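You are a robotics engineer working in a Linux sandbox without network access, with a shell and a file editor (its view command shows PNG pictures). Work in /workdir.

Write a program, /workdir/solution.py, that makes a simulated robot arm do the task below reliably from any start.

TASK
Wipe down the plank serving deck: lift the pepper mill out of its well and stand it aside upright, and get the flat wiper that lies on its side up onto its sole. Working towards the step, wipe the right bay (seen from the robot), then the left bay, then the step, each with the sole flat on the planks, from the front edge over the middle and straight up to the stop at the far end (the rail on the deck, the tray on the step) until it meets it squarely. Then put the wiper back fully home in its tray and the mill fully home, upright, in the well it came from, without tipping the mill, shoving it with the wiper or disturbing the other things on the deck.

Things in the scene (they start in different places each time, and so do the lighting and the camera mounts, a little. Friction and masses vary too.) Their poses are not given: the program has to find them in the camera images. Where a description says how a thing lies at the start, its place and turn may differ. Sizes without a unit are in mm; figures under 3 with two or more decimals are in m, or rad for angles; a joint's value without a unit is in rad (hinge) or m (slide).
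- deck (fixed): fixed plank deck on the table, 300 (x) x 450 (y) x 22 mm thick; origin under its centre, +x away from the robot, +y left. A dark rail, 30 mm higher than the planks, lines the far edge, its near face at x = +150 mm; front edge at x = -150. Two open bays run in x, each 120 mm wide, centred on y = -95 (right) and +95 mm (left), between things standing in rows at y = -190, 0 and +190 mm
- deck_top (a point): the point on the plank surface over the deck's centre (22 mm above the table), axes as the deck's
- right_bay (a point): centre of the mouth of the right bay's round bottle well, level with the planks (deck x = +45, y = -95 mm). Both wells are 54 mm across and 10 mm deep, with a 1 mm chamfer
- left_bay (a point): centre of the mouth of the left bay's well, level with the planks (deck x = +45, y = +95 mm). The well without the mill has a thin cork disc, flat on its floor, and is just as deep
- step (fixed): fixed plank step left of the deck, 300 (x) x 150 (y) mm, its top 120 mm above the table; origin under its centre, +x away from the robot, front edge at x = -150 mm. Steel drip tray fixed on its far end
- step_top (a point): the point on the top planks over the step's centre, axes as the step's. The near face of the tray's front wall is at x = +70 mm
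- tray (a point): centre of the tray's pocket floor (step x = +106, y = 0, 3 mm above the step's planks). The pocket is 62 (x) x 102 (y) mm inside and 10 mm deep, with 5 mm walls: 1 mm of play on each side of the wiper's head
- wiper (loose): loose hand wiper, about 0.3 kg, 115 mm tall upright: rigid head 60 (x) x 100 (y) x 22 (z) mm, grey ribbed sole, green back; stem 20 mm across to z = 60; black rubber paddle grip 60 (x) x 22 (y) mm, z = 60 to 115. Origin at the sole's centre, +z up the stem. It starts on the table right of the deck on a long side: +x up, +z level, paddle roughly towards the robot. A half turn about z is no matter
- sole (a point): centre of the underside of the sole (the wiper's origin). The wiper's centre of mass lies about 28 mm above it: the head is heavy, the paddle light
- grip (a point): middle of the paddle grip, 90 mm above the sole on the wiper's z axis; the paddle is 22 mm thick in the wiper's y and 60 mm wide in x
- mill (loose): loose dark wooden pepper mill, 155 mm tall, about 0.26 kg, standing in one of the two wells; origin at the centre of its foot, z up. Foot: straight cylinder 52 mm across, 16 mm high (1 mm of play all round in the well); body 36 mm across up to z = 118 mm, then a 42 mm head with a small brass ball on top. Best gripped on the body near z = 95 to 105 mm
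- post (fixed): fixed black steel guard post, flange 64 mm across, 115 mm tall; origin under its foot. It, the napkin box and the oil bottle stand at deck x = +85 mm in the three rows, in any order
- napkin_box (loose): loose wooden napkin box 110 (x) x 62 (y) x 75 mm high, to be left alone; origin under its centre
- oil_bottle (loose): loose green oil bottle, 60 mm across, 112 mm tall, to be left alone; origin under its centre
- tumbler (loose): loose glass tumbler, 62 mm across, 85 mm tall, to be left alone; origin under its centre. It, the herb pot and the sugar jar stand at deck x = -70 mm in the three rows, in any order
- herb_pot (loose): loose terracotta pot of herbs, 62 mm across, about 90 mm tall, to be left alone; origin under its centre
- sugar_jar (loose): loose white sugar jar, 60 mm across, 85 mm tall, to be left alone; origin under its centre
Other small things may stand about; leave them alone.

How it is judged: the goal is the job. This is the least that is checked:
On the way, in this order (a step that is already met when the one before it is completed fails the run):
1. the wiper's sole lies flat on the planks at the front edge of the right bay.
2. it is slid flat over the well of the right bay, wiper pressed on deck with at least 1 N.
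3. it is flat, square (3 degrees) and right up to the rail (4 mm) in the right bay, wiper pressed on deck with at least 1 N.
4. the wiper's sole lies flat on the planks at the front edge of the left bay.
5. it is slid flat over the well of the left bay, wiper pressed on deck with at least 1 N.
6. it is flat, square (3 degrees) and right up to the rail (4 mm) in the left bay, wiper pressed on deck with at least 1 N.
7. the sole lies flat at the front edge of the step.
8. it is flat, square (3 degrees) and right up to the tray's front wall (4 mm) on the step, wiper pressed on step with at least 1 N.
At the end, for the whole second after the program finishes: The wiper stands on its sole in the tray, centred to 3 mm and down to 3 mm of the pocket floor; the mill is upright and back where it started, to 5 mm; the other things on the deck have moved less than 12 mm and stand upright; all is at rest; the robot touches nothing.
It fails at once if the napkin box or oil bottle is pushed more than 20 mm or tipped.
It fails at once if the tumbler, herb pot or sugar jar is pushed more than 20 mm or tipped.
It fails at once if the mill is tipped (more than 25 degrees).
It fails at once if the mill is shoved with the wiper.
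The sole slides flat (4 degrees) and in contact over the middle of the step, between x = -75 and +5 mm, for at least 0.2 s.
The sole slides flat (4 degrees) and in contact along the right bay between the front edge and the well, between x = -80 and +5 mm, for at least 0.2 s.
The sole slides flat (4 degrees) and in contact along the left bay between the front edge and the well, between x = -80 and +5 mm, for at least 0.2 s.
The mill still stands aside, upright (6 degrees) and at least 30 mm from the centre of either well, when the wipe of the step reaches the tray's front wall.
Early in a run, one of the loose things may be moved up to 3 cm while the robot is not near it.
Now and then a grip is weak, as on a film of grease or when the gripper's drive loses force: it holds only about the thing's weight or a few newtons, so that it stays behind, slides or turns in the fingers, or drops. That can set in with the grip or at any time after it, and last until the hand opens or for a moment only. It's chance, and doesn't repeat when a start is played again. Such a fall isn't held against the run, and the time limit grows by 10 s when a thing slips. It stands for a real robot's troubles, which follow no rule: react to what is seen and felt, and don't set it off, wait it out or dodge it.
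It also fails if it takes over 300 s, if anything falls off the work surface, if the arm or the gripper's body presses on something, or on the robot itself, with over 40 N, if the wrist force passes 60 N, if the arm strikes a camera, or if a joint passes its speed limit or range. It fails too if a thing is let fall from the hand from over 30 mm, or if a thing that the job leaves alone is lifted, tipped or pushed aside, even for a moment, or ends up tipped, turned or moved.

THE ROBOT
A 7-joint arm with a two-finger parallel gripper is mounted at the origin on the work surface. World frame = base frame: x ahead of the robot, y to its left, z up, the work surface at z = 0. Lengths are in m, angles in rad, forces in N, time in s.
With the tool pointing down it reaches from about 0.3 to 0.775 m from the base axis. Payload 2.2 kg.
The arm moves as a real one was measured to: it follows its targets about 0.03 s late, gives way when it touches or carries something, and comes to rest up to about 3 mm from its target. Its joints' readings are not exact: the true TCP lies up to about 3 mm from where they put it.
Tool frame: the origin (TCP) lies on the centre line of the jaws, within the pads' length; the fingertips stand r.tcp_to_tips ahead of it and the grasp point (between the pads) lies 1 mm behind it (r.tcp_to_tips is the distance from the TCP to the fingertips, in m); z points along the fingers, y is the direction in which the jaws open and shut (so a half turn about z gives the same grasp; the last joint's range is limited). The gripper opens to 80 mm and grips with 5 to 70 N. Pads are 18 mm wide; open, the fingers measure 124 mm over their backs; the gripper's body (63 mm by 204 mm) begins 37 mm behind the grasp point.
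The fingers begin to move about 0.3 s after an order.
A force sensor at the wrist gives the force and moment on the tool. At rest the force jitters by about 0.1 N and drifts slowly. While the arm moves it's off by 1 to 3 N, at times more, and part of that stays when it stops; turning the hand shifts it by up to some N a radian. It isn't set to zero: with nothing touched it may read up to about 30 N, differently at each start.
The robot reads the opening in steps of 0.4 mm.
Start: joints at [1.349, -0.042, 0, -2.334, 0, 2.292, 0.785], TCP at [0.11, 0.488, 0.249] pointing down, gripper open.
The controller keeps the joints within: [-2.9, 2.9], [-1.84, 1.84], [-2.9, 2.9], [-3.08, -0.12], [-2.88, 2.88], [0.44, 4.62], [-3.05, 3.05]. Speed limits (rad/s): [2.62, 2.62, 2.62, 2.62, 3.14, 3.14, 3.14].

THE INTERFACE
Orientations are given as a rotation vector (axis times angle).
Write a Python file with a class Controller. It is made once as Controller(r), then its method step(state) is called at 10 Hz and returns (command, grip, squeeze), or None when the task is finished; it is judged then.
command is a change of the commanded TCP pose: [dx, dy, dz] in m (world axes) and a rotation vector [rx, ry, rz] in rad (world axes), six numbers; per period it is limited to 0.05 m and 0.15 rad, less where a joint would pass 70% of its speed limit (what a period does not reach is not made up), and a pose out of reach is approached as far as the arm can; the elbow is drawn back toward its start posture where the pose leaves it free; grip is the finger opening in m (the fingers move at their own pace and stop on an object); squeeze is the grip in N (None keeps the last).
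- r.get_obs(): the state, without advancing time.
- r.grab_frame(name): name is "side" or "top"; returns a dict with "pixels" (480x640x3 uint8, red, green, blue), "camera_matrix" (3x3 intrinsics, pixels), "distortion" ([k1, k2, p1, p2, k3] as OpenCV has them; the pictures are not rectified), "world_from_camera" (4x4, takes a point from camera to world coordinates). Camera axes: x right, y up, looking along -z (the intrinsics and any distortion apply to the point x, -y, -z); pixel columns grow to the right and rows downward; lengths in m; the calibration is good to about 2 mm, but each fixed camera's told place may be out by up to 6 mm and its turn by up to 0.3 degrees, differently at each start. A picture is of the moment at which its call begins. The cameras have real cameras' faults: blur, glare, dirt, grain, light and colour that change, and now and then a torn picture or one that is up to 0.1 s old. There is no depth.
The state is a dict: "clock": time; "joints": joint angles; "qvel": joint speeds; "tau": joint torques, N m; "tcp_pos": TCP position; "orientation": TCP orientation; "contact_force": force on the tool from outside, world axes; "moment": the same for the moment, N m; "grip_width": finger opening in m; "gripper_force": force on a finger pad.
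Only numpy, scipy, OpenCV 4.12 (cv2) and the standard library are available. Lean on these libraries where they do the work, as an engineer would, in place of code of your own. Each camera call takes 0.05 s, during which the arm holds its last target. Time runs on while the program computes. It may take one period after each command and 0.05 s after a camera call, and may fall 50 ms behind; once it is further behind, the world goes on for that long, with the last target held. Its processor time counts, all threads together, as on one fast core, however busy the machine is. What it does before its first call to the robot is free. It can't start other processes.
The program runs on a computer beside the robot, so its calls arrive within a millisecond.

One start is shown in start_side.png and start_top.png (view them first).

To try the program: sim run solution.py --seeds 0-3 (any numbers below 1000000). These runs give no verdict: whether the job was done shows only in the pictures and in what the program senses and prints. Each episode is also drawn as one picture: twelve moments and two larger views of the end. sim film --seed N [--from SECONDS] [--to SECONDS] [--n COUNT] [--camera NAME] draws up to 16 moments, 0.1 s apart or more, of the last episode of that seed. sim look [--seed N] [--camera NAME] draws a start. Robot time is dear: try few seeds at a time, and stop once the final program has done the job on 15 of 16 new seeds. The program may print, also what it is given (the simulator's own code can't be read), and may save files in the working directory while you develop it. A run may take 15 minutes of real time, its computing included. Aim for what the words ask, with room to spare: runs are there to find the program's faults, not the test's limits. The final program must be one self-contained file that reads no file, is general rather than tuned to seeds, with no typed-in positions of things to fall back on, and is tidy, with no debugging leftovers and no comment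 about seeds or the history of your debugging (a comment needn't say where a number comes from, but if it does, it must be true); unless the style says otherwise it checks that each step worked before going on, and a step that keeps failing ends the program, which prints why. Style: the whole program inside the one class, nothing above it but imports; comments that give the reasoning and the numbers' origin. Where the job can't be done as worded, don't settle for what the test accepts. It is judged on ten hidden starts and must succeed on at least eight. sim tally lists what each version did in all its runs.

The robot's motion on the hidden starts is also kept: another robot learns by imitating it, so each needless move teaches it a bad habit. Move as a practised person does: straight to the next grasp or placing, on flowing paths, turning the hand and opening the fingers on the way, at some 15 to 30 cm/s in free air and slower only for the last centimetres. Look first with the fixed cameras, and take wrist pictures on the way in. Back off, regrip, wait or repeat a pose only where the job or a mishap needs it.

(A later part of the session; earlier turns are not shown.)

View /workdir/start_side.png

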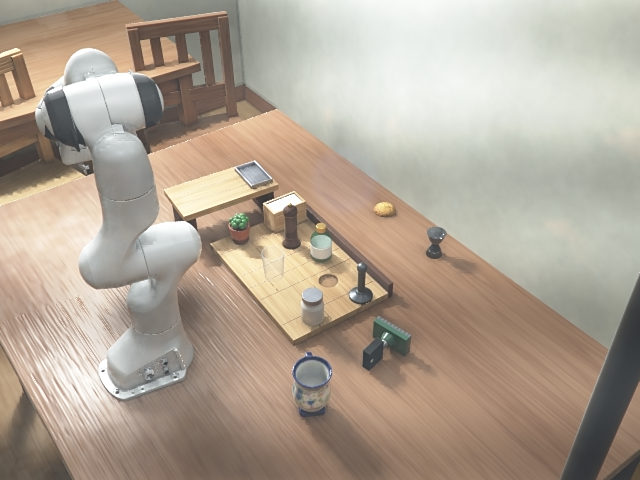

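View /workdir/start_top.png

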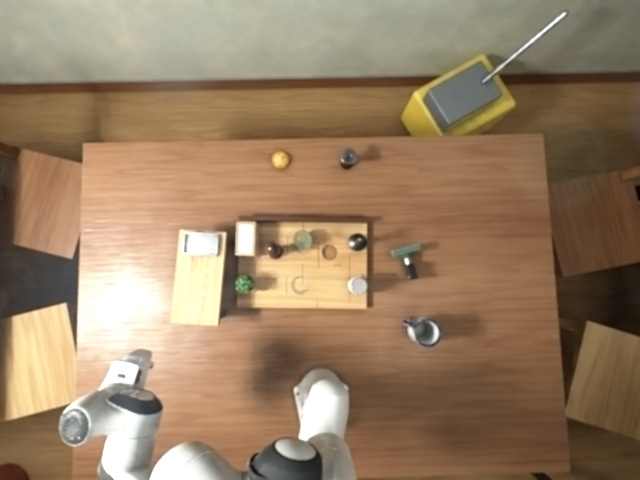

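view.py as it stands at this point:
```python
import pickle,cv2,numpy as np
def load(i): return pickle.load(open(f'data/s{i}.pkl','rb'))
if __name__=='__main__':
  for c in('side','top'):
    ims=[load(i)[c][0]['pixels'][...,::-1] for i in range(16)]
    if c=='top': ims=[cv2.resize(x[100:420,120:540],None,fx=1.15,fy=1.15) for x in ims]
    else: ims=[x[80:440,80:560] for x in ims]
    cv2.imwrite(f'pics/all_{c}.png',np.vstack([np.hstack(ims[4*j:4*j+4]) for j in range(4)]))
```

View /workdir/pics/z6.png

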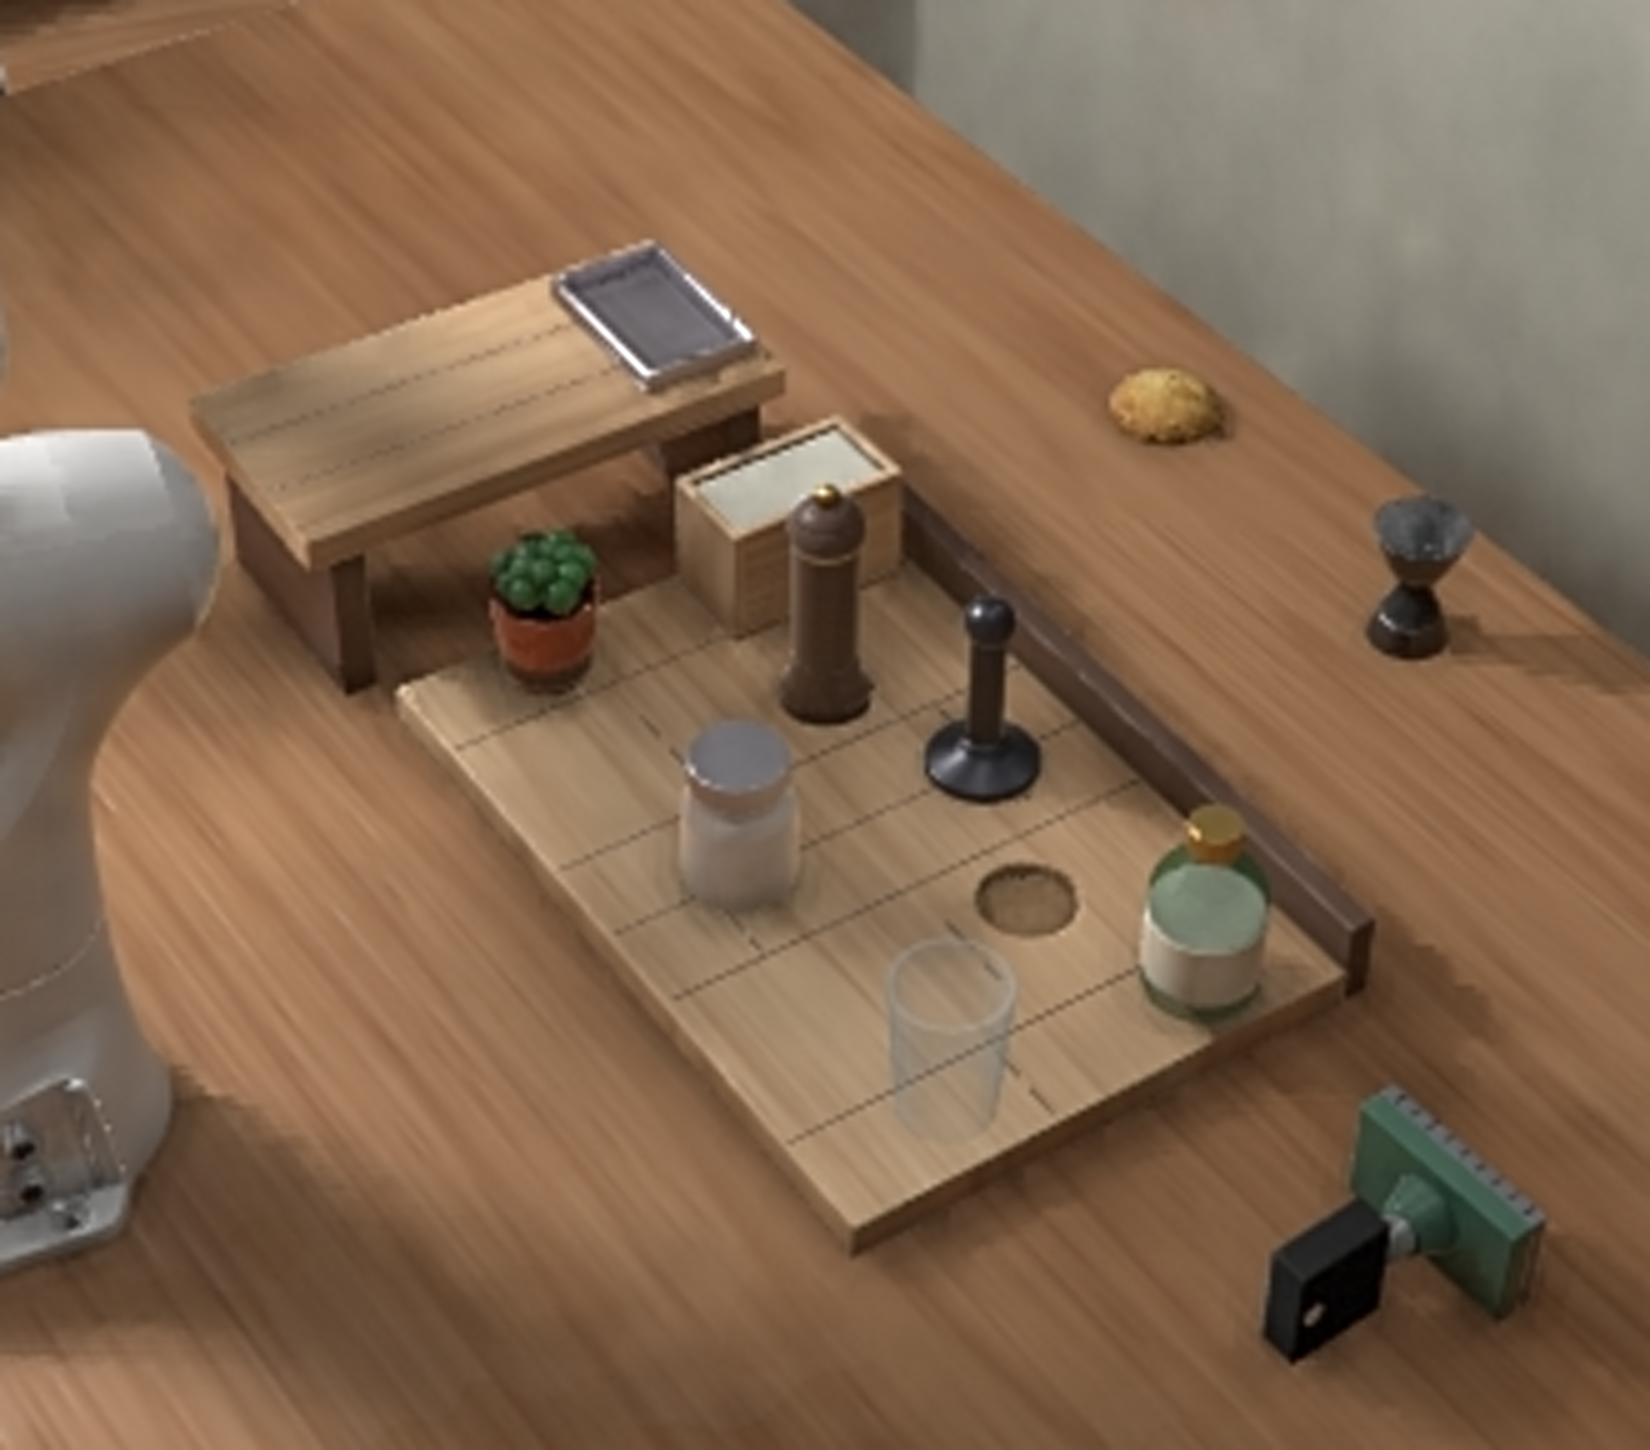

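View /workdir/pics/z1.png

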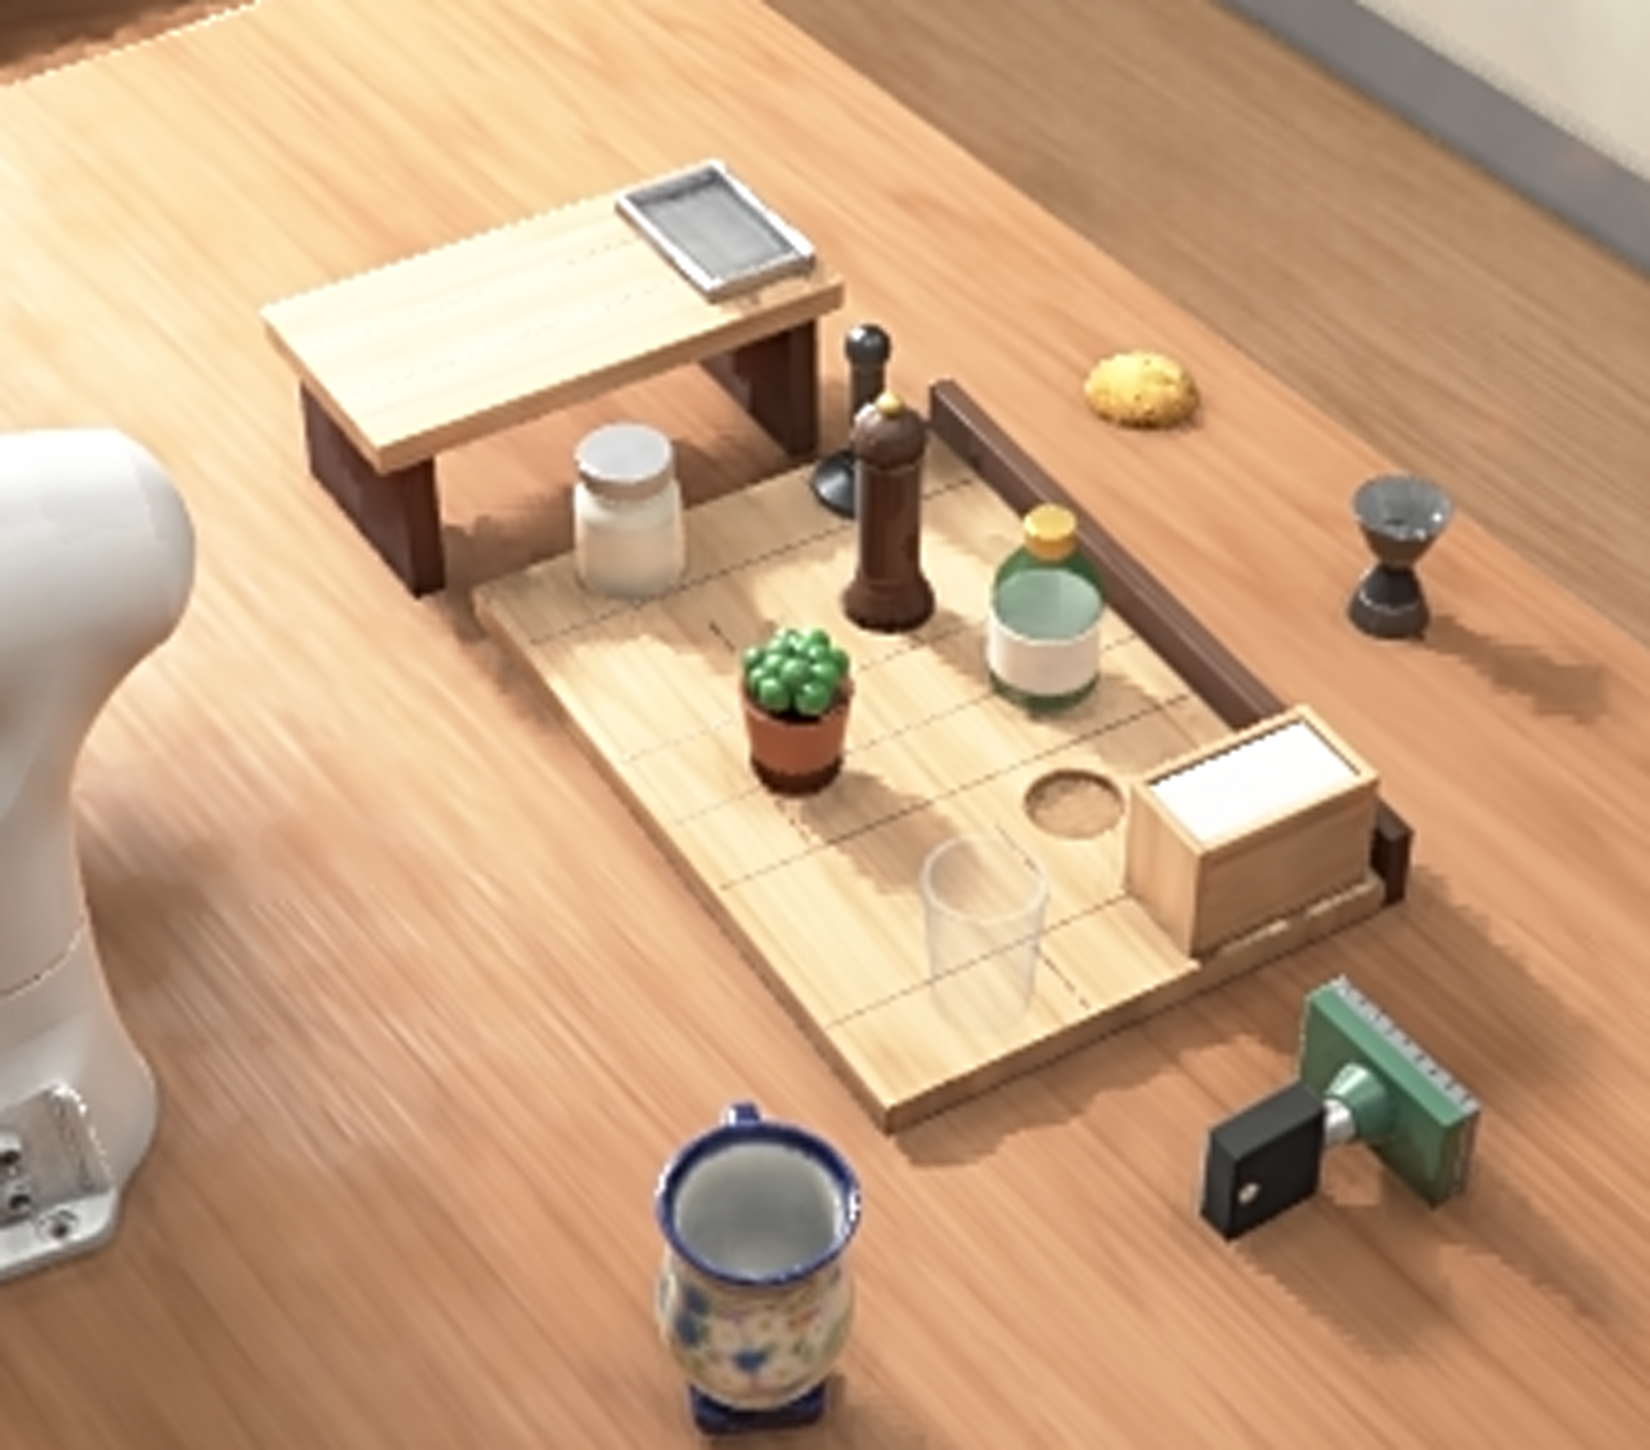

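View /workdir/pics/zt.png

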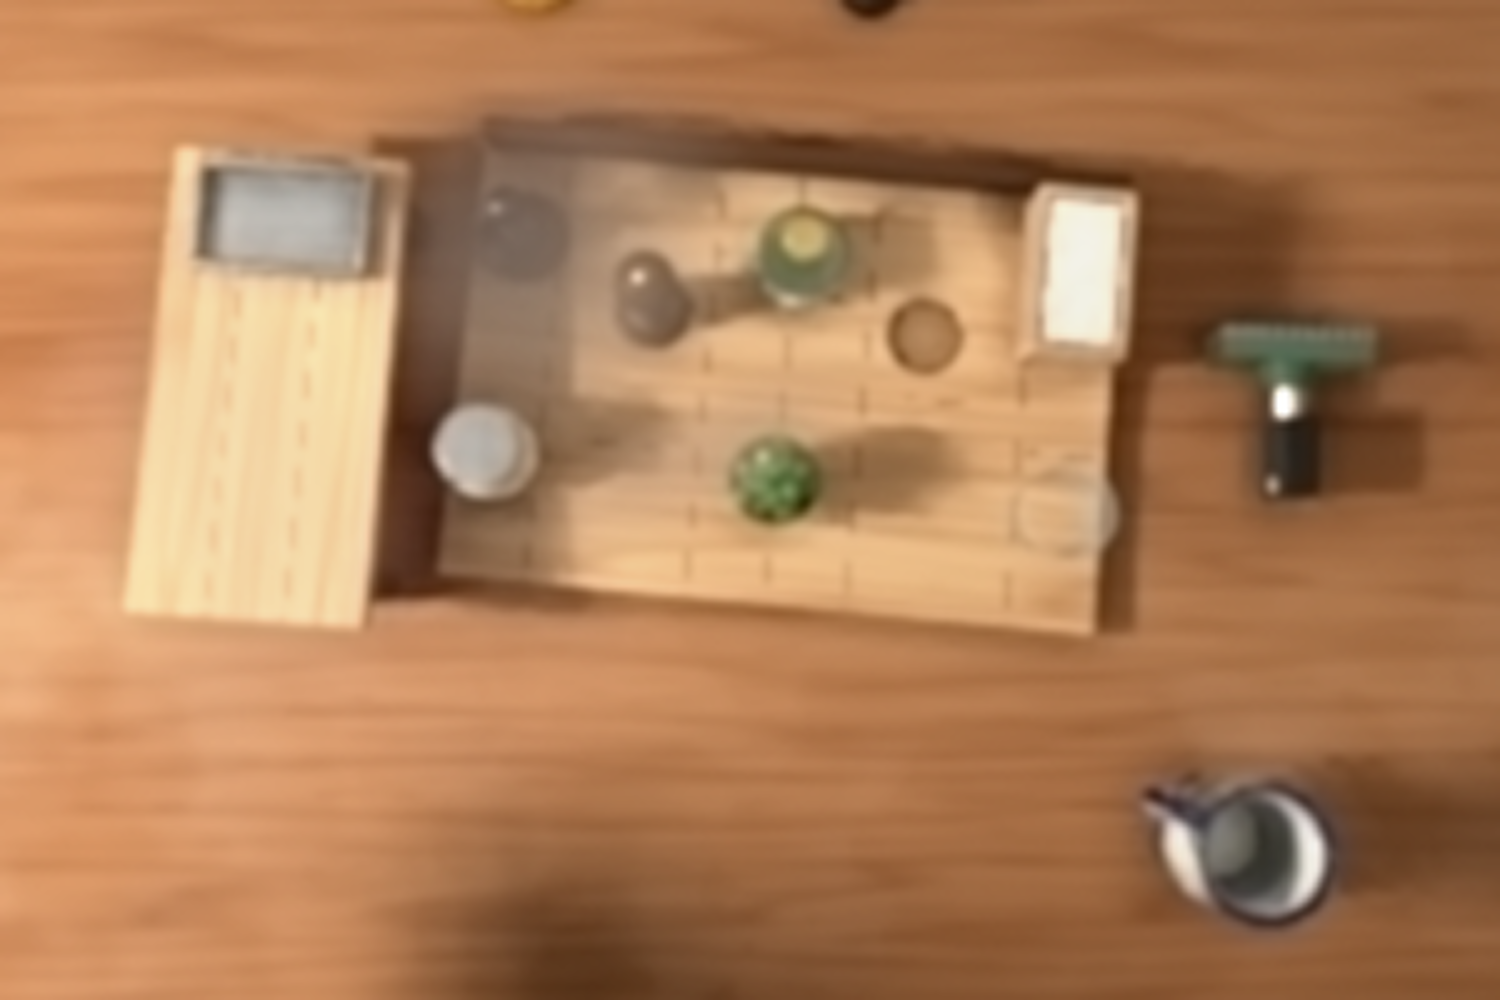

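```bash
cd /workdir; cat > ortho.py <<'E'
from view import *
def ortho(f,z,x0,y0,nx,ny,res,im=None):
    T=f['world_from_camera']@np.diag([1,-1,-1,1.]); Ti=np.linalg.inv(T)
    # col -> -y, row -> -x
    H=Ti[:3]@np.array([[0,-res,x0],[-res,0,y0],[0,0,z],[0,0,1.]])
    m=cv2.initUndistortRectifyMap(f['camera_matrix'],f['distortion'],np.linalg.inv(H),np.eye(3),(ny,nx),cv2.CV_32FC1)
    return cv2.remap(f['pixels'] if im is None else im,*m,cv2.INTER_CUBIC)
if __name__=='__main__':
  d=load(6)
  o=[ortho(d[c][0],z,0.75,0.5,500,950,0.001) for z in(0.022,0.12) for c in('side','top')]
  cv2.imwrite('pics/o.png',np.vstack([np.hstack(o[:2]),np.hstack(o[2:])])[...,::-1])
  for i in range(16):
    d=load(i)
    print(i,[ [round(float(np.abs(d[c][k]['pixels'].astype(float)-d[c][0]['pixels']).mean()),1) for k in(1,2,3)]+[[int(d[c][k]['pixels'].mean()) for k in range(4)]] for c in('side','top')], d['side'][0]['world_from_camera'][:3,3].round(3), d['top'][0]['world_from_camera'][:3,3].round(3))
E
python3 ortho.py
```

View /workdir/pics/o.png

```text
0 [[2.2, 3.8, 3.9, [114, 114, 115, 115]], [30.4, 53.5, 30.4, [134, 104, 81, 104]]] [-0.355 -1.152  1.325] [ 0.357 -0.016  1.252]
1 [[0.4, 1.7, 0.4, [156, 156, 154, 156]], [0.4, 36.1, 0.4, [115, 115, 79, 115]]] [-0.354 -1.167  1.309] [ 0.375 -0.026  1.23 ]
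2 [[4.2, 4.6, 4.7, [68, 69, 69, 69]], [25.7, 19.5, 6.9, [98, 124, 117, 97]]] [-0.339 -1.181  1.339] [ 0.359 -0.028  1.253]
3 [[2.1, 4.7, 3.2, [206, 206, 201, 203]], [9.4, 0.4, 0.4, [138, 128, 138, 138]]] [-0.372 -1.155  1.329] [ 0.368 -0.004  1.242]
4 [[1.0, 1.0, 2.4, [90, 90, 90, 92]], [33.6, 33.6, 18.8, [85, 118, 118, 104]]] [-0.374 -1.143  1.31 ] [ 0.382 -0.015  1.258]
5 [[1.5, 1.4, 0.6, [151, 150, 150, 151]], [11.6, 4.4, 4.5, [85, 73, 85, 85]]] [-0.357 -1.149  1.347] [3.680e-01 1.000e-03 1.259e+00]
6 [[5.4, 9.0, 9.1, [117, 118, 119, 115]], [39.3, 14.9, 6.9, [112, 72, 126, 112]]] [-0.354 -1.165  1.323] [ 0.395 -0.03   1.244]
7 [[3.8, 3.8, 3.9, [183, 180, 183, 182]], [0.7, 12.1, 16.1, [108, 108, 121, 124]]] [-0.371 -1.171  1.329] [ 0.356 -0.024  1.235]
8 [[1.1, 1.1, 1.1, [138, 138, 138, 138]], [51.1, 6.1, 9.3, [46, 97, 48, 55]]] [-0.34  -1.165  1.349] [ 0.388 -0.007  1.248]
9 [[1.8, 1.7, 2.2, [143, 141, 142, 141]], [4.3, 4.3, 4.3, [169, 169, 169, 168]]] [-0.341 -1.151  1.332] [ 0.368 -0.016  1.256]
10 [[4.8, 8.2, 8.7, [81, 81, 82, 82]], [1.0, 1.0, 1.0, [117, 118, 118, 118]]] [-0.339 -1.147  1.347] [ 0.394 -0.023  1.26 ]
11 [[1.1, 0.6, 0.6, [70, 69, 70, 70]], [42.4, 12.1, 33.7, [87, 129, 99, 121]]] [-0.366 -1.162  1.341] [ 0.392 -0.018  1.258]
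12 [[16.8, 28.4, 29.5, [129, 132, 135, 135]], [65.3, 27.3, 30.3, [180, 245, 181, 165]]] [-0.347 -1.169  1.352] [ 0.364 -0.023  1.262]
13 [[8.6, 14.0, 15.1, [118, 117, 113, 123]], [30.8, 0.9, 0.9, [125, 156, 125, 125]]] [-0.371 -1.15   1.343] [ 0.376 -0.007  1.244]
14 [[2.2, 2.7, 2.0, [106, 108, 104, 106]], [13.8, 21.9, 23.1, [109, 116, 115, 115]]] [-0.363 -1.17   1.327] [ 0.389 -0.016  1.249]
15 [[2.2, 4.5, 3.6, [133, 134, 137, 134]], [1.6, 29.7, 1.6, [106, 107, 76, 108]]] [-0.359 -1.155  1.34 ] [ 0.365 -0.011  1.257]
```

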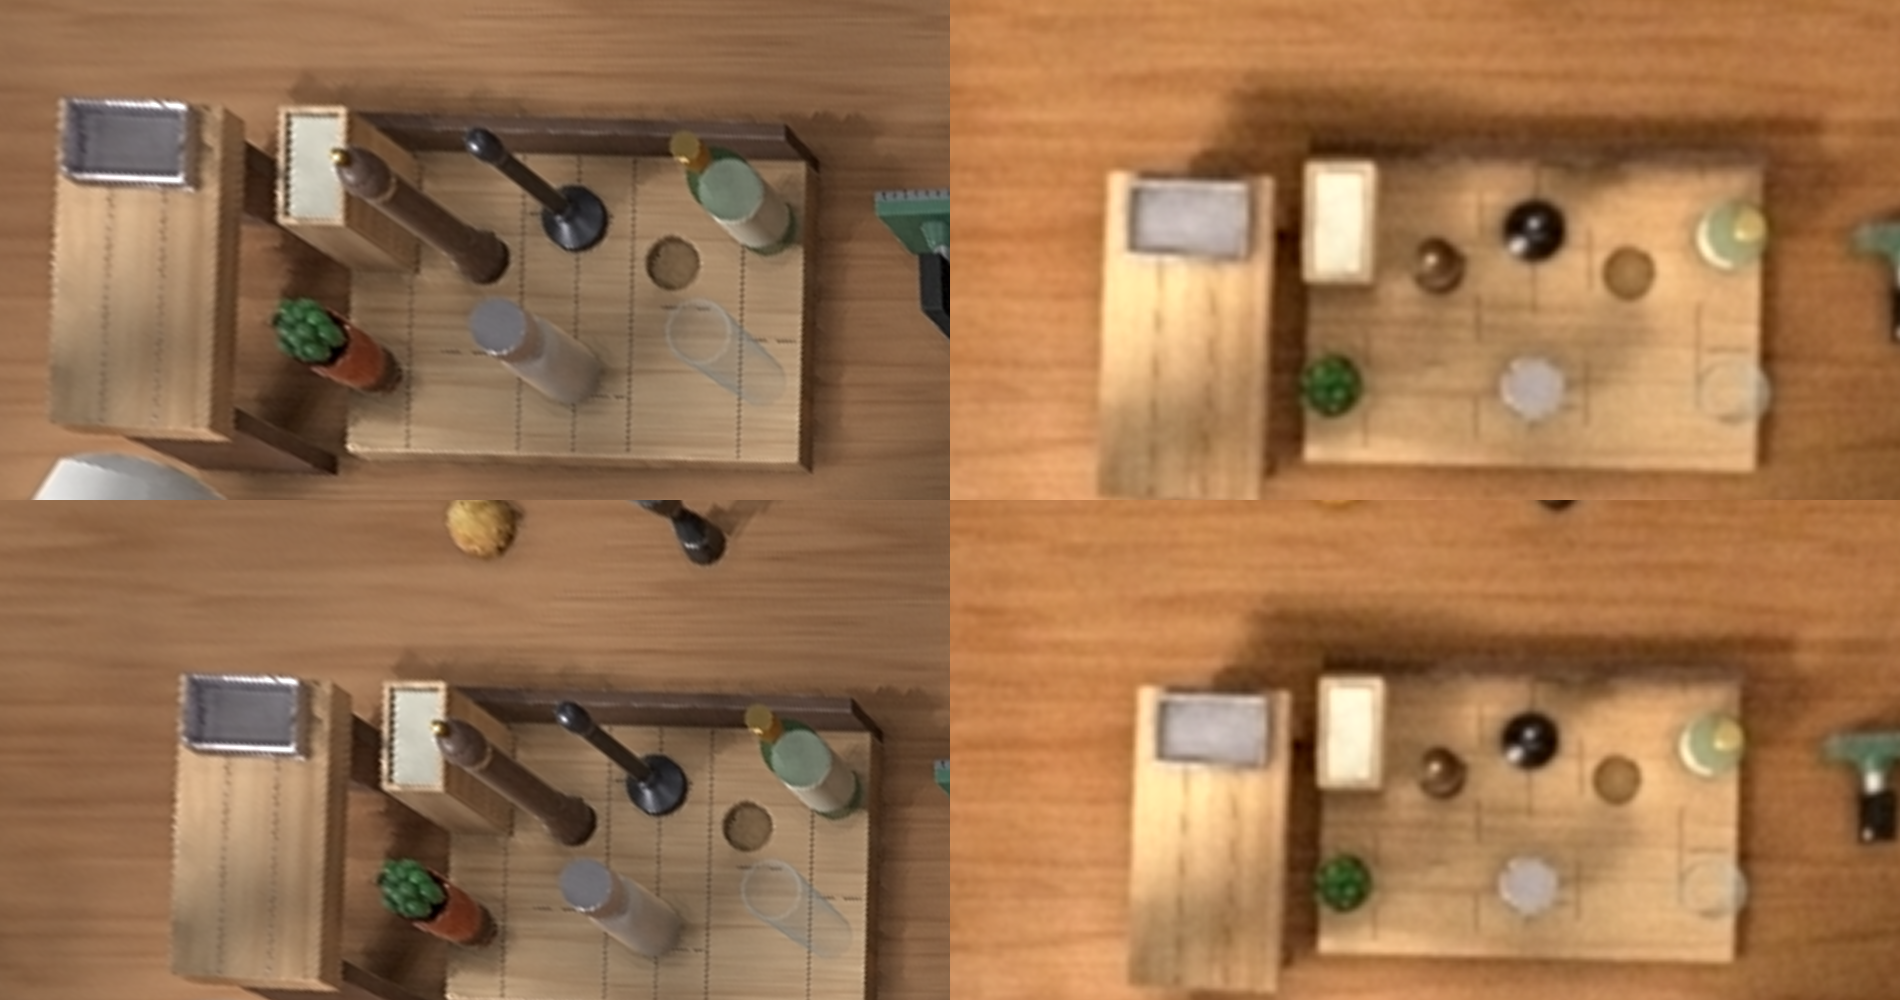

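```bash
cd /workdir; cat > vis.py <<'E'
import numpy as np, cv2
from scipy.spatial.transform import Rotation as Rot
from scipy.optimize import least_squares
class V:
    def __init__(self):
        self.fix={'side':np.zeros(6),'top':np.zeros(6)}
    # ---------- shapes: rows [a, b, n1, n2]
    @staticmethod
    def box(lo,hi,keep=lambda m:True):
        rows=[]; c=np.array([lo,hi],float)/1000; I=np.eye(3)
        for k in range(3):
            i,j=(k+1)%3,(k+2)%3
            for si in(0,1):
                for sj in(0,1):
                    p=I[i]*c[si,i]+I[j]*c[sj,j]
                    a,b=p+I[k]*c[0,k],p+I[k]*c[1,k]
                    if not keep((a+b)*500): continue
                    n=max(1,round((c[1,k]-c[0,k])/0.02))
                    s=np.linspace(a,b,n+1)
                    rows+=[np.r_[s[m],s[m+1],I[i]*(2*si-1),I[j]*(2*sj-1)] for m in range(n)]
        return np.array(rows)
    @staticmethod
    def ring(x,y,z,r,n=12,near=False):
        a=np.linspace(0,2*np.pi,n+1); u=np.c_[np.cos(a),np.sin(a),0*a]
        p=(np.array([x,y,z])+r*u/ (0.5+0.5*np.cos(np.pi/n)))/1000
        m=(u[1:]+u[:-1])/2
        return np.c_[p[:-1],p[1:],m,m if near else np.tile([0,0,1.],(n,1))]
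    def shape(self,kind,eye):
        B=self.box
        if kind=='deck':
            return np.vstack([B((-150,-225,0),(150,225,22),lambda m:m[0]<149 or m[2]>21),
               B((150,-225,0),(162,225,52),lambda m:m[2]>51 or abs(m[1])>224),
               self.ring(45,95,22,27.5),self.ring(45,-95,22,27.5)])
        if kind=='step':
            return np.vstack([B((-150,-75,102),(150,75,120)),B((70,-56,120),(142,56,133),lambda m:m[2]>132)])
        if kind=='wiper':
            return np.vstack([B((-30,-50,0),(30,50,22)),B((-30,-11,60),(30,11,115))])
        if kind=='mill':
            u=np.cross([0,0,1.],eye); u/=np.linalg.norm(u); e=eye/np.linalg.norm(eye); rows=[]
            if e[2]<0.85:
              for s in(-1,1):
                p=s*0.018*u+np.outer(np.linspace(0.04,0.11,5),[0,0,1])
                rows.append(np.c_[p[:-1],p[1:],np.tile(np.r_[e,e],(4,1))])
            a=np.linspace(-0.2,np.pi+0.2,7); p=np.array([0,0,0.131])+0.0213*(np.outer(np.cos(a),u)+np.outer(np.sin(a),np.cross(e,u)))
            rows.append(np.c_[p[:-1],p[1:],np.tile(np.r_[e,e],(6,1))])
            rows.append(self.ring(0,0,10,26,near=True))
            return np.vstack(rows)
    def view(self,name,frames):
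        f=frames[0]
        im=np.mean([g['pixels'] for g in frames],0,dtype=np.float32)
        return dict(name=name,K=f['camera_matrix'],dist=f['distortion'],T=f['world_from_camera']@np.diag([1,-1,-1,1.]),im=np.log(im+np.float32(0.3*im.mean())),raw=im)
    def camera(self,v,fix=None):
        fix=self.fix[v['name']] if fix is None else fix
        return Rot.from_rotvec(fix[:3]).as_matrix()@v['T'][:3,:3], v['T'][:3,3]+fix[3:]
    def project(self,v,P,fix=None):
        R,c=self.camera(v,fix)
        return cv2.projectPoints(((P-c)@R).reshape(-1,3),np.zeros(3),np.zeros(3),v['K'],v['dist'])[0].reshape(P.shape[:-1]+(2,))
    @staticmethod
    def place(pose,base=np.eye(3)):
        return Rot.from_rotvec([0,0,pose[3]]).as_matrix()@base,np.array(pose[:3])
    def seen(self,v,kind,R,p):
        eye=(self.camera(v)[1]-p)@R
        E=self.shape(kind,eye); to=eye-E[:,:3]
        ok=((E[:,6:9]*to).sum(1)>0)|((E[:,9:]*to).sum(1)>0)
        E=E[ok,:6].reshape(-1,2,3)
        uv=self.project(v,E@R.T+p)
        return E[np.linalg.norm(uv[:,1]-uv[:,0],axis=1)>2.5]
    def search(self,views,kind,centre,half,yaws,base=np.eye(3),h=0.022,res=0.003,slack=5):
        size={'deck':0.31,'step':0.2,'wiper':0.15,'mill':0.2}[kind]
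        m=int(size/res); n=(np.array(half)/res).astype(int); o=np.array(centre[:2])-(n+m)*res
        S=[]
        for v in views:
            R,c=self.camera(v)
            H=R.T@np.array([[0,res,o[0]-c[0]],[res,0,o[1]-c[1]],[0,0,h-c[2]]])
            mp=cv2.initUndistortRectifyMap(v['K'],v['dist'],np.linalg.inv(H),np.eye(3),tuple(2*(n+m)[::-1]+1),cv2.CV_32FC1)
            im=cv2.GaussianBlur(cv2.remap(v['im'],*mp,cv2.INTER_LINEAR,borderMode=cv2.BORDER_REPLICATE),(0,0),0.7)
            gx,gy=cv2.Sobel(im,-1,0,1),cv2.Sobel(im,-1,1,0)
            e=(gx*gx+gy*gy).sum(2)
            F=np.dstack([(gx*gx-gy*gy).sum(2),2*(gx*gy).sum(2)])/(e+cv2.blur(e,(21,21))*0.5+0.02)[...,None]
            F-=cv2.blur(F,(15,15))
            Sv=[]
            for yaw in yaws:
                Ro,p=self.place([*centre,yaw],base)
                W=self.seen(v,kind,Ro,p)@Ro.T+p
                W=c+(W-c)*((h-c[2])/(W[...,2:]-c[2]))
                q=(W[...,:2]-centre[:2])/res+m
                d=q[:,1]-q[:,0]; a=2*np.arctan2(d[:,1],d[:,0])
                T=np.zeros((2*m+1,2*m+1,2),np.float32)
                for (q0,q1),t in zip(np.round(q[...,::-1]).astype(int),a): cv2.line(T,q0,q1,(-np.cos(t),-np.sin(t)))
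                Sv.append(cv2.matchTemplate(F,T,cv2.TM_CCORR)/np.linalg.norm(T,axis=2).sum())
            S.append(np.array(Sv))
        tot=np.mean([[cv2.dilate(s,np.ones((slack,slack))) for s in Sv] for Sv in S],0)
        k,i,j=np.unravel_index(tot.argmax(),tot.shape); out=[]
        for Sv in S:
            i0,j0=max(i-slack,0),max(j-slack,0); w=Sv[k,i0:i+slack+1,j0:j+slack+1]
            a,b=np.unravel_index(w.argmax(),w.shape)
            out.append((np.array([centre[0]+(i0+a-n[0])*res,centre[1]+(j0+b-n[1])*res,centre[2],yaws[k]]),w.max()))
        t2=tot.copy(); t2[:,max(i-12,0):i+13,max(j-12,0):j+13]=0
        return out,tot.max(),t2.max()
    def measure(self,v,kind,R,p,reach):
        E=self.seen(v,kind,R,p); uv=self.project(v,E@R.T+p)
        d=uv[:,1]-uv[:,0]; nrm=d[:,::-1]*[1,-1]/np.linalg.norm(d,axis=1)[:,None]; mid=uv.mean(1)
        s=np.arange(-16,17)*0.25
        g=(mid[:,None,None]+np.linspace(-.42,.42,7)[None,:,None,None]*d[:,None,None]+s[None,None,:,None]*nrm[:,None,None]).astype(np.float32)
        pr=cv2.remap(v['im'],g.reshape(-1,len(s),2),None,cv2.INTER_CUBIC).reshape(len(E),7,len(s),3).mean(1)
        G=np.linalg.norm(pr[:,4:]-pr[:,:-4],axis=2); s=s[2:-2]
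        peak=(G[:,1:-1]>=G[:,:-2])&(G[:,1:-1]>G[:,2:])
        sc=peak*np.sqrt(G[:,1:-1])*np.exp(-.5*(s[1:-1]/reach)**2)
        k=sc.argmax(1)+1; i=np.arange(len(E)); a,b,c=G[i,k-1],G[i,k],G[i,k+1]
        off=s[k]+0.125*(a-c)/np.minimum(a-2*b+c,-1e-9)
        ok=sc.max(1)>0
        w=b/(b+0.12)
        return E.mean(1)[ok],nrm[ok],((mid*nrm).sum(1)+off)[ok],w[ok],E[ok]
    def miss(self,v,ob,R,p,fix=None):
        return (self.project(v,ob[0]@R.T+p,fix)*ob[1]).sum(1)-ob[2]
    def refine(self,v,kind,pose,base=np.eye(3)):
        pose=np.array(pose,float); free=[0,1] if kind=='mill' else [0,1,3]
        for reach in(1.5,1.0,0.7):
            ob=self.measure(v,kind,*self.place(pose,base),reach)
            def f(x):
                q=pose.copy(); q[free]+=x
                return ob[3]*self.miss(v,ob,*self.place(q,base))
            pose[free]+=least_squares(f,np.zeros(len(free)),loss='cauchy',f_scale=0.2,x_scale='jac',max_nfev=12).x
        return pose,ob
LY=np.array([[0,0,-1.],[0,1,0],[1,0,0]])
E
cat > t1.py <<'E'
from vis import *; from view import load; import time,pickle
np.set_printoptions(precision=4,suppress=True,linewidth=170)
tiles=[];res={}
for i in range(16):
    d=load(i); s=V(); t=time.process_time()
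    vs=[s.view(c,d[c]) for c in('side','top')]
    out={}
    dk,a,b=s.search(vs,'deck',np.array([.54,0,0]),(.15,.2),np.radians(np.arange(-12,13,1.5)))
    print(i,'deck %.2f %.2f'%(a,b),end=' ')
    out['deck']=[s.refine(v,'deck',p) for v,(p,_) in zip(vs,dk)]
    D=out['deck'][0][0]; R,p=s.place(D)
    st,a,b=s.search(vs,'step',p+R@[0,.35,0],(.12,.1),np.radians(np.arange(-14,15,2))+D[3],h=.12)
    print('step %.2f %.2f'%(a,b),end=' ')
    out['step']=[s.refine(v,'step',p) for v,(p,_) in zip(vs,st)]
    st,a,b=s.search(vs,'wiper',p+R@[0.05,-.38,.03],(.15,.12),np.radians(np.arange(-40,41,5)),LY,h=.04)
    print('wiper %.2f %.2f'%(a,b),end=' ')
    out['wiper']=[s.refine(v,'wiper',p,LY) for v,(p,_) in zip(vs,st)]
    m=[s.search(vs,'mill',p+R@[.045,y,.012],(.012,.012),[0],h=.08) for y in(-.095,.095)]
    print('mill %.2f %.2f'%(m[0][1],m[1][1]),'t %.2f'%(time.process_time()-t))
    out['mill']=[s.refine(v,'mill',p) for v,(p,_) in zip(vs,max(m,key=lambda x:x[1])[0])]
    for k,o in out.items(): print('    ',k,o[0][0],((o[1][0]-o[0][0])*[1e3,1e3,0,57.3]).round(1))
    res[i]=out
    row=[]
    for j,v in enumerate(vs):
        Z=3; im=cv2.resize(v['raw'].astype(np.uint8)[...,::-1],None,fx=Z,fy=Z,interpolation=cv2.INTER_CUBIC)
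        for k,o in out.items():
            R,p=s.place(o[j][0],LY if k=='wiper' else np.eye(3))
            for a in s.project(v,o[j][1][0]@R.T+p): cv2.circle(im,np.round(((a+.5)*Z-.5)*8).astype(int),10,(255,0,0),-1,cv2.LINE_AA,3)
        row.append(im[130*Z:400*Z,150*Z:460*Z])
    tiles.append(np.hstack(row))
pickle.dump(res,open('res.pkl','wb'))
for k in range(8): cv2.imwrite(f'pics/f{k}.png',np.vstack(tiles[2*k:2*k+2]))
E
python3 t1.py
```

```text
0 deck 0.27 0.19 step 0.36 0.21 wiper 0.31 0.14 mill 0.21 0.54 t 0.66
     deck [0.4795 0.0902 0.     0.0892] [-3.2 15.4  0.  -0.2]
     step [0.3874 0.4011 0.     0.0748] [-4.8 19.8  0.   0.3]
     wiper [ 0.5533 -0.2616  0.03    0.0159] [-3.4 15.1  0.   0.3]
     mill [0.5153 0.1859 0.012  0.    ] [-1.4 14.2  0.   0. ]
1 deck 0.29 0.17 step 0.46 0.29 wiper 0.38 0.19 mill 0.24 0.53 t 0.64
     deck [ 0.4999 -0.052   0.     -0.0985] [11.5  3.8  0.   0.1]
     step [ 0.4929  0.2776  0.     -0.0817] [11.7  6.2  0.   0.2]
     wiper [ 0.5346 -0.3997  0.03   -0.0308] [11.   0.9  0.  -0.3]
     mill [0.5523 0.0377 0.012  0.    ] [12.2  4.4  0.   0. ]
2 deck 0.31 0.19 step 0.46 0.28 wiper 0.39 0.14 mill 0.53 0.33 t 0.63
     deck [ 0.5403 -0.0458  0.     -0.0831] [ 5.7  5.5  0.  -0.1]
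     step [ 0.5172  0.2774  0.     -0.1203] [ 7.3  6.   0.  -0.2]
     wiper [ 0.5797 -0.4018  0.03   -0.0804] [ 3.1  6.5  0.  -1.3]
     mill [ 0.5758 -0.1449  0.012   0.    ] [ 4.4 10.9  0.   0. ]
3 deck 0.26 0.15 step 0.43 0.24 wiper 0.38 0.16 mill 0.57 0.15 t 0.64
     deck [ 0.5089  0.0869  0.     -0.0438] [-0.3 -6.4  0.  -0.1]
     step [ 0.4434  0.4116  0.     -0.0919] [ 2.5 -6.6  0.  -0.1]
     wiper [ 0.5814 -0.2838  0.03    0.1796] [-2.7 -7.3  0.  -1.6]
     mill [ 0.5492 -0.0089  0.012   0.    ] [-2.6 -7.1  0.   0. ]
4 deck 0.32 0.19 step 0.48 0.30 wiper 0.38 0.15 mill 0.25 0.51 t 0.64
     deck [ 0.4975 -0.0383  0.      0.0183] [ 3.5  5.9  0.  -0.1]
     step [ 0.4163  0.278   0.     -0.0194] [ 0.7  9.   0.  -0.2]
     wiper [ 0.5617 -0.3842  0.03    0.0263] [ 1.5 -2.   0.  -1.8]
     mill [0.5383 0.0551 0.012  0.    ] [2.2 5.2 0.  0. ]
5 deck 0.30 0.21 step 0.44 0.26 wiper 0.33 0.15 mill 0.56 0.19 t 0.65
     deck [ 0.5419  0.0319  0.     -0.0848] [-7.7 -6.1  0.   0. ]
     step [ 0.5178  0.3611  0.     -0.1271] [-6.1 -6.   0.  -0.5]
     wiper [ 0.584  -0.3304  0.03    0.015 ] [ -7.9 -13.1   0.   -3.3]
     mill [ 0.5778 -0.0671  0.012   0.    ] [-4.  -7.7  0.   0. ]
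6 deck 0.28 0.14 step 0.45 0.28 wiper 0.41 0.16 mill 0.32 0.51 t 0.64
     deck [ 0.4452 -0.0766  0.     -0.0287] [-11.5  -7.7   0.    0.3]
     step [ 0.4218  0.2496  0.     -0.0453] [-9.5 -7.8  0.   0.2]
     wiper [ 0.533  -0.448   0.03    0.0343] [-8.9 -5.9  0.   0.1]
     mill [0.4899 0.0141 0.012  0.    ] [-8.7 -1.6  0.   0. ]
7 deck 0.31 0.20 step 0.47 0.26 wiper 0.40 0.20 mill 0.57 0.27 t 0.63
     deck [ 0.4431  0.0271  0.     -0.0544] [ 5.8 -6.3  0.   0.3]
     step [ 0.395   0.3578  0.     -0.0194] [ 4.7 -4.3  0.  -0.3]
     wiper [ 0.4852 -0.3538  0.03   -0.0805] [ 4.3 -6.6  0.  -0.7]
     mill [ 0.4827 -0.0698  0.012   0.    ] [ 7.2 -3.7  0.   0. ]
8 deck 0.32 0.21 step 0.46 0.28 wiper 0.37 0.18 mill 0.24 0.49 t 0.63
     deck [ 0.4373 -0.0219  0.      0.0572] [ 2.9  7.   0.  -0.9]
     step [0.3822 0.2942 0.     0.0398] [ 4.6  9.2  0.  -0.3]
     wiper [ 0.5245 -0.3668  0.03   -0.0204] [ 4.2  2.7  0.  -0.7]
     mill [0.4758 0.0737 0.012  0.    ] [5.6 9.6 0.  0. ]
9 deck 0.29 0.16 step 0.38 0.26 wiper 0.35 0.16 mill 0.26 0.46 t 0.65
     deck [0.4449 0.0881 0.     0.0575] [15.7 -6.2  0.  -0.8]
     step [0.3816 0.4137 0.     0.0942] [15.7 -3.2  0.  -0.1]
     wiper [ 0.5119 -0.2498  0.03    0.0554] [13.8 -6.3  0.  -0. ]
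     mill [0.4833 0.1852 0.012  0.    ] [13.8 -4.8  0.   0. ]
10 deck 0.33 0.20 step 0.43 0.29 wiper 0.32 0.18 mill 0.31 0.48 t 0.64
     deck [ 0.4672 -0.0273  0.     -0.0684] [ 6.8 -9.   0.  -0. ]
     step [ 0.4352  0.2946  0.     -0.0405] [  8.  -10.4   0.   -0.1]
     wiper [ 0.49   -0.3996  0.03    0.1189] [ 5.5 -6.3  0.   0.3]
     mill [0.5197 0.0607 0.012  0.    ] [ 7.5 -3.1  0.   0. ]
11 deck 0.26 0.15 step 0.50 0.29 wiper 0.36 0.14 mill 0.55 0.28 t 0.63
     deck [ 0.474   0.0791  0.     -0.0458] [15.8  7.5  0.   0.3]
     step [ 0.4138  0.411   0.     -0.1055] [12.5 10.4  0.   0.6]
     wiper [ 0.5412 -0.2905  0.03    0.2877] [13.9  6.7  0.   0.3]
     mill [ 0.513  -0.0184  0.012   0.    ] [12.2  8.1  0.   0. ]
12 deck 0.27 0.18 step 0.24 0.13 wiper 0.31 0.14 mill 0.28 0.37 t 0.63
     deck [ 0.5199  0.0929  0.     -0.0887] [-7.6 -8.3  0.  -0.2]
     step [ 0.4765  0.4293  0.     -0.131 ] [-11.4  -8.7   0.   -0.5]
     wiper [ 0.5658 -0.2852  0.03   -0.1013] [-9.6 -5.7  0.   0.5]
     mill [0.573  0.1837 0.012  0.    ] [-6.8 -4.5  0.   0. ]
13 deck 0.26 0.14 step 0.47 0.27 wiper 0.37 0.15 mill 0.31 0.45 t 0.65
     deck [ 0.457   0.1296  0.     -0.0593] [ 5.4 -1.1  0.  -0.5]
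     step [ 0.4133  0.451   0.     -0.1016] [ 7.5 -0.7  0.  -0.7]
     wiper [ 0.4777 -0.2139  0.03    0.1081] [ 1.8 -2.2  0.  -0.9]
     mill [0.506  0.2222 0.012  0.    ] [ 7.5 -3.5  0.   0. ]
14 deck 0.27 0.15 step 0.45 0.29 wiper 0.31 0.16 mill 0.28 0.52 t 0.66
     deck [ 0.4409 -0.0853  0.      0.0763] [ 3.4  8.2  0.  -0.2]
     step [0.3675 0.2314 0.     0.0944] [1.6 8.7 0.  0.1]
     wiper [ 0.5546 -0.4493  0.03    0.3136] [-0.2  5.8  0.   0.5]
     mill [0.4775 0.0111 0.012  0.    ] [3.4 8.4 0.  0. ]
15 deck 0.30 0.16 step 0.50 0.26 wiper 0.34 0.18 mill 0.58 0.28 t 0.65
     deck [ 0.5042  0.0915  0.     -0.0924] [4.7 5.3 0.  0.4]
     step [ 0.4822  0.4095  0.     -0.1117] [2.8 9.8 0.  0. ]
     wiper [ 0.5207 -0.2886  0.03    0.021 ] [4.3 3.5 0.  0.2]
     mill [ 0.5389 -0.0083  0.012   0.    ] [3.  7.6 0.  0. ]
```

View /workdir/pics/f2.png

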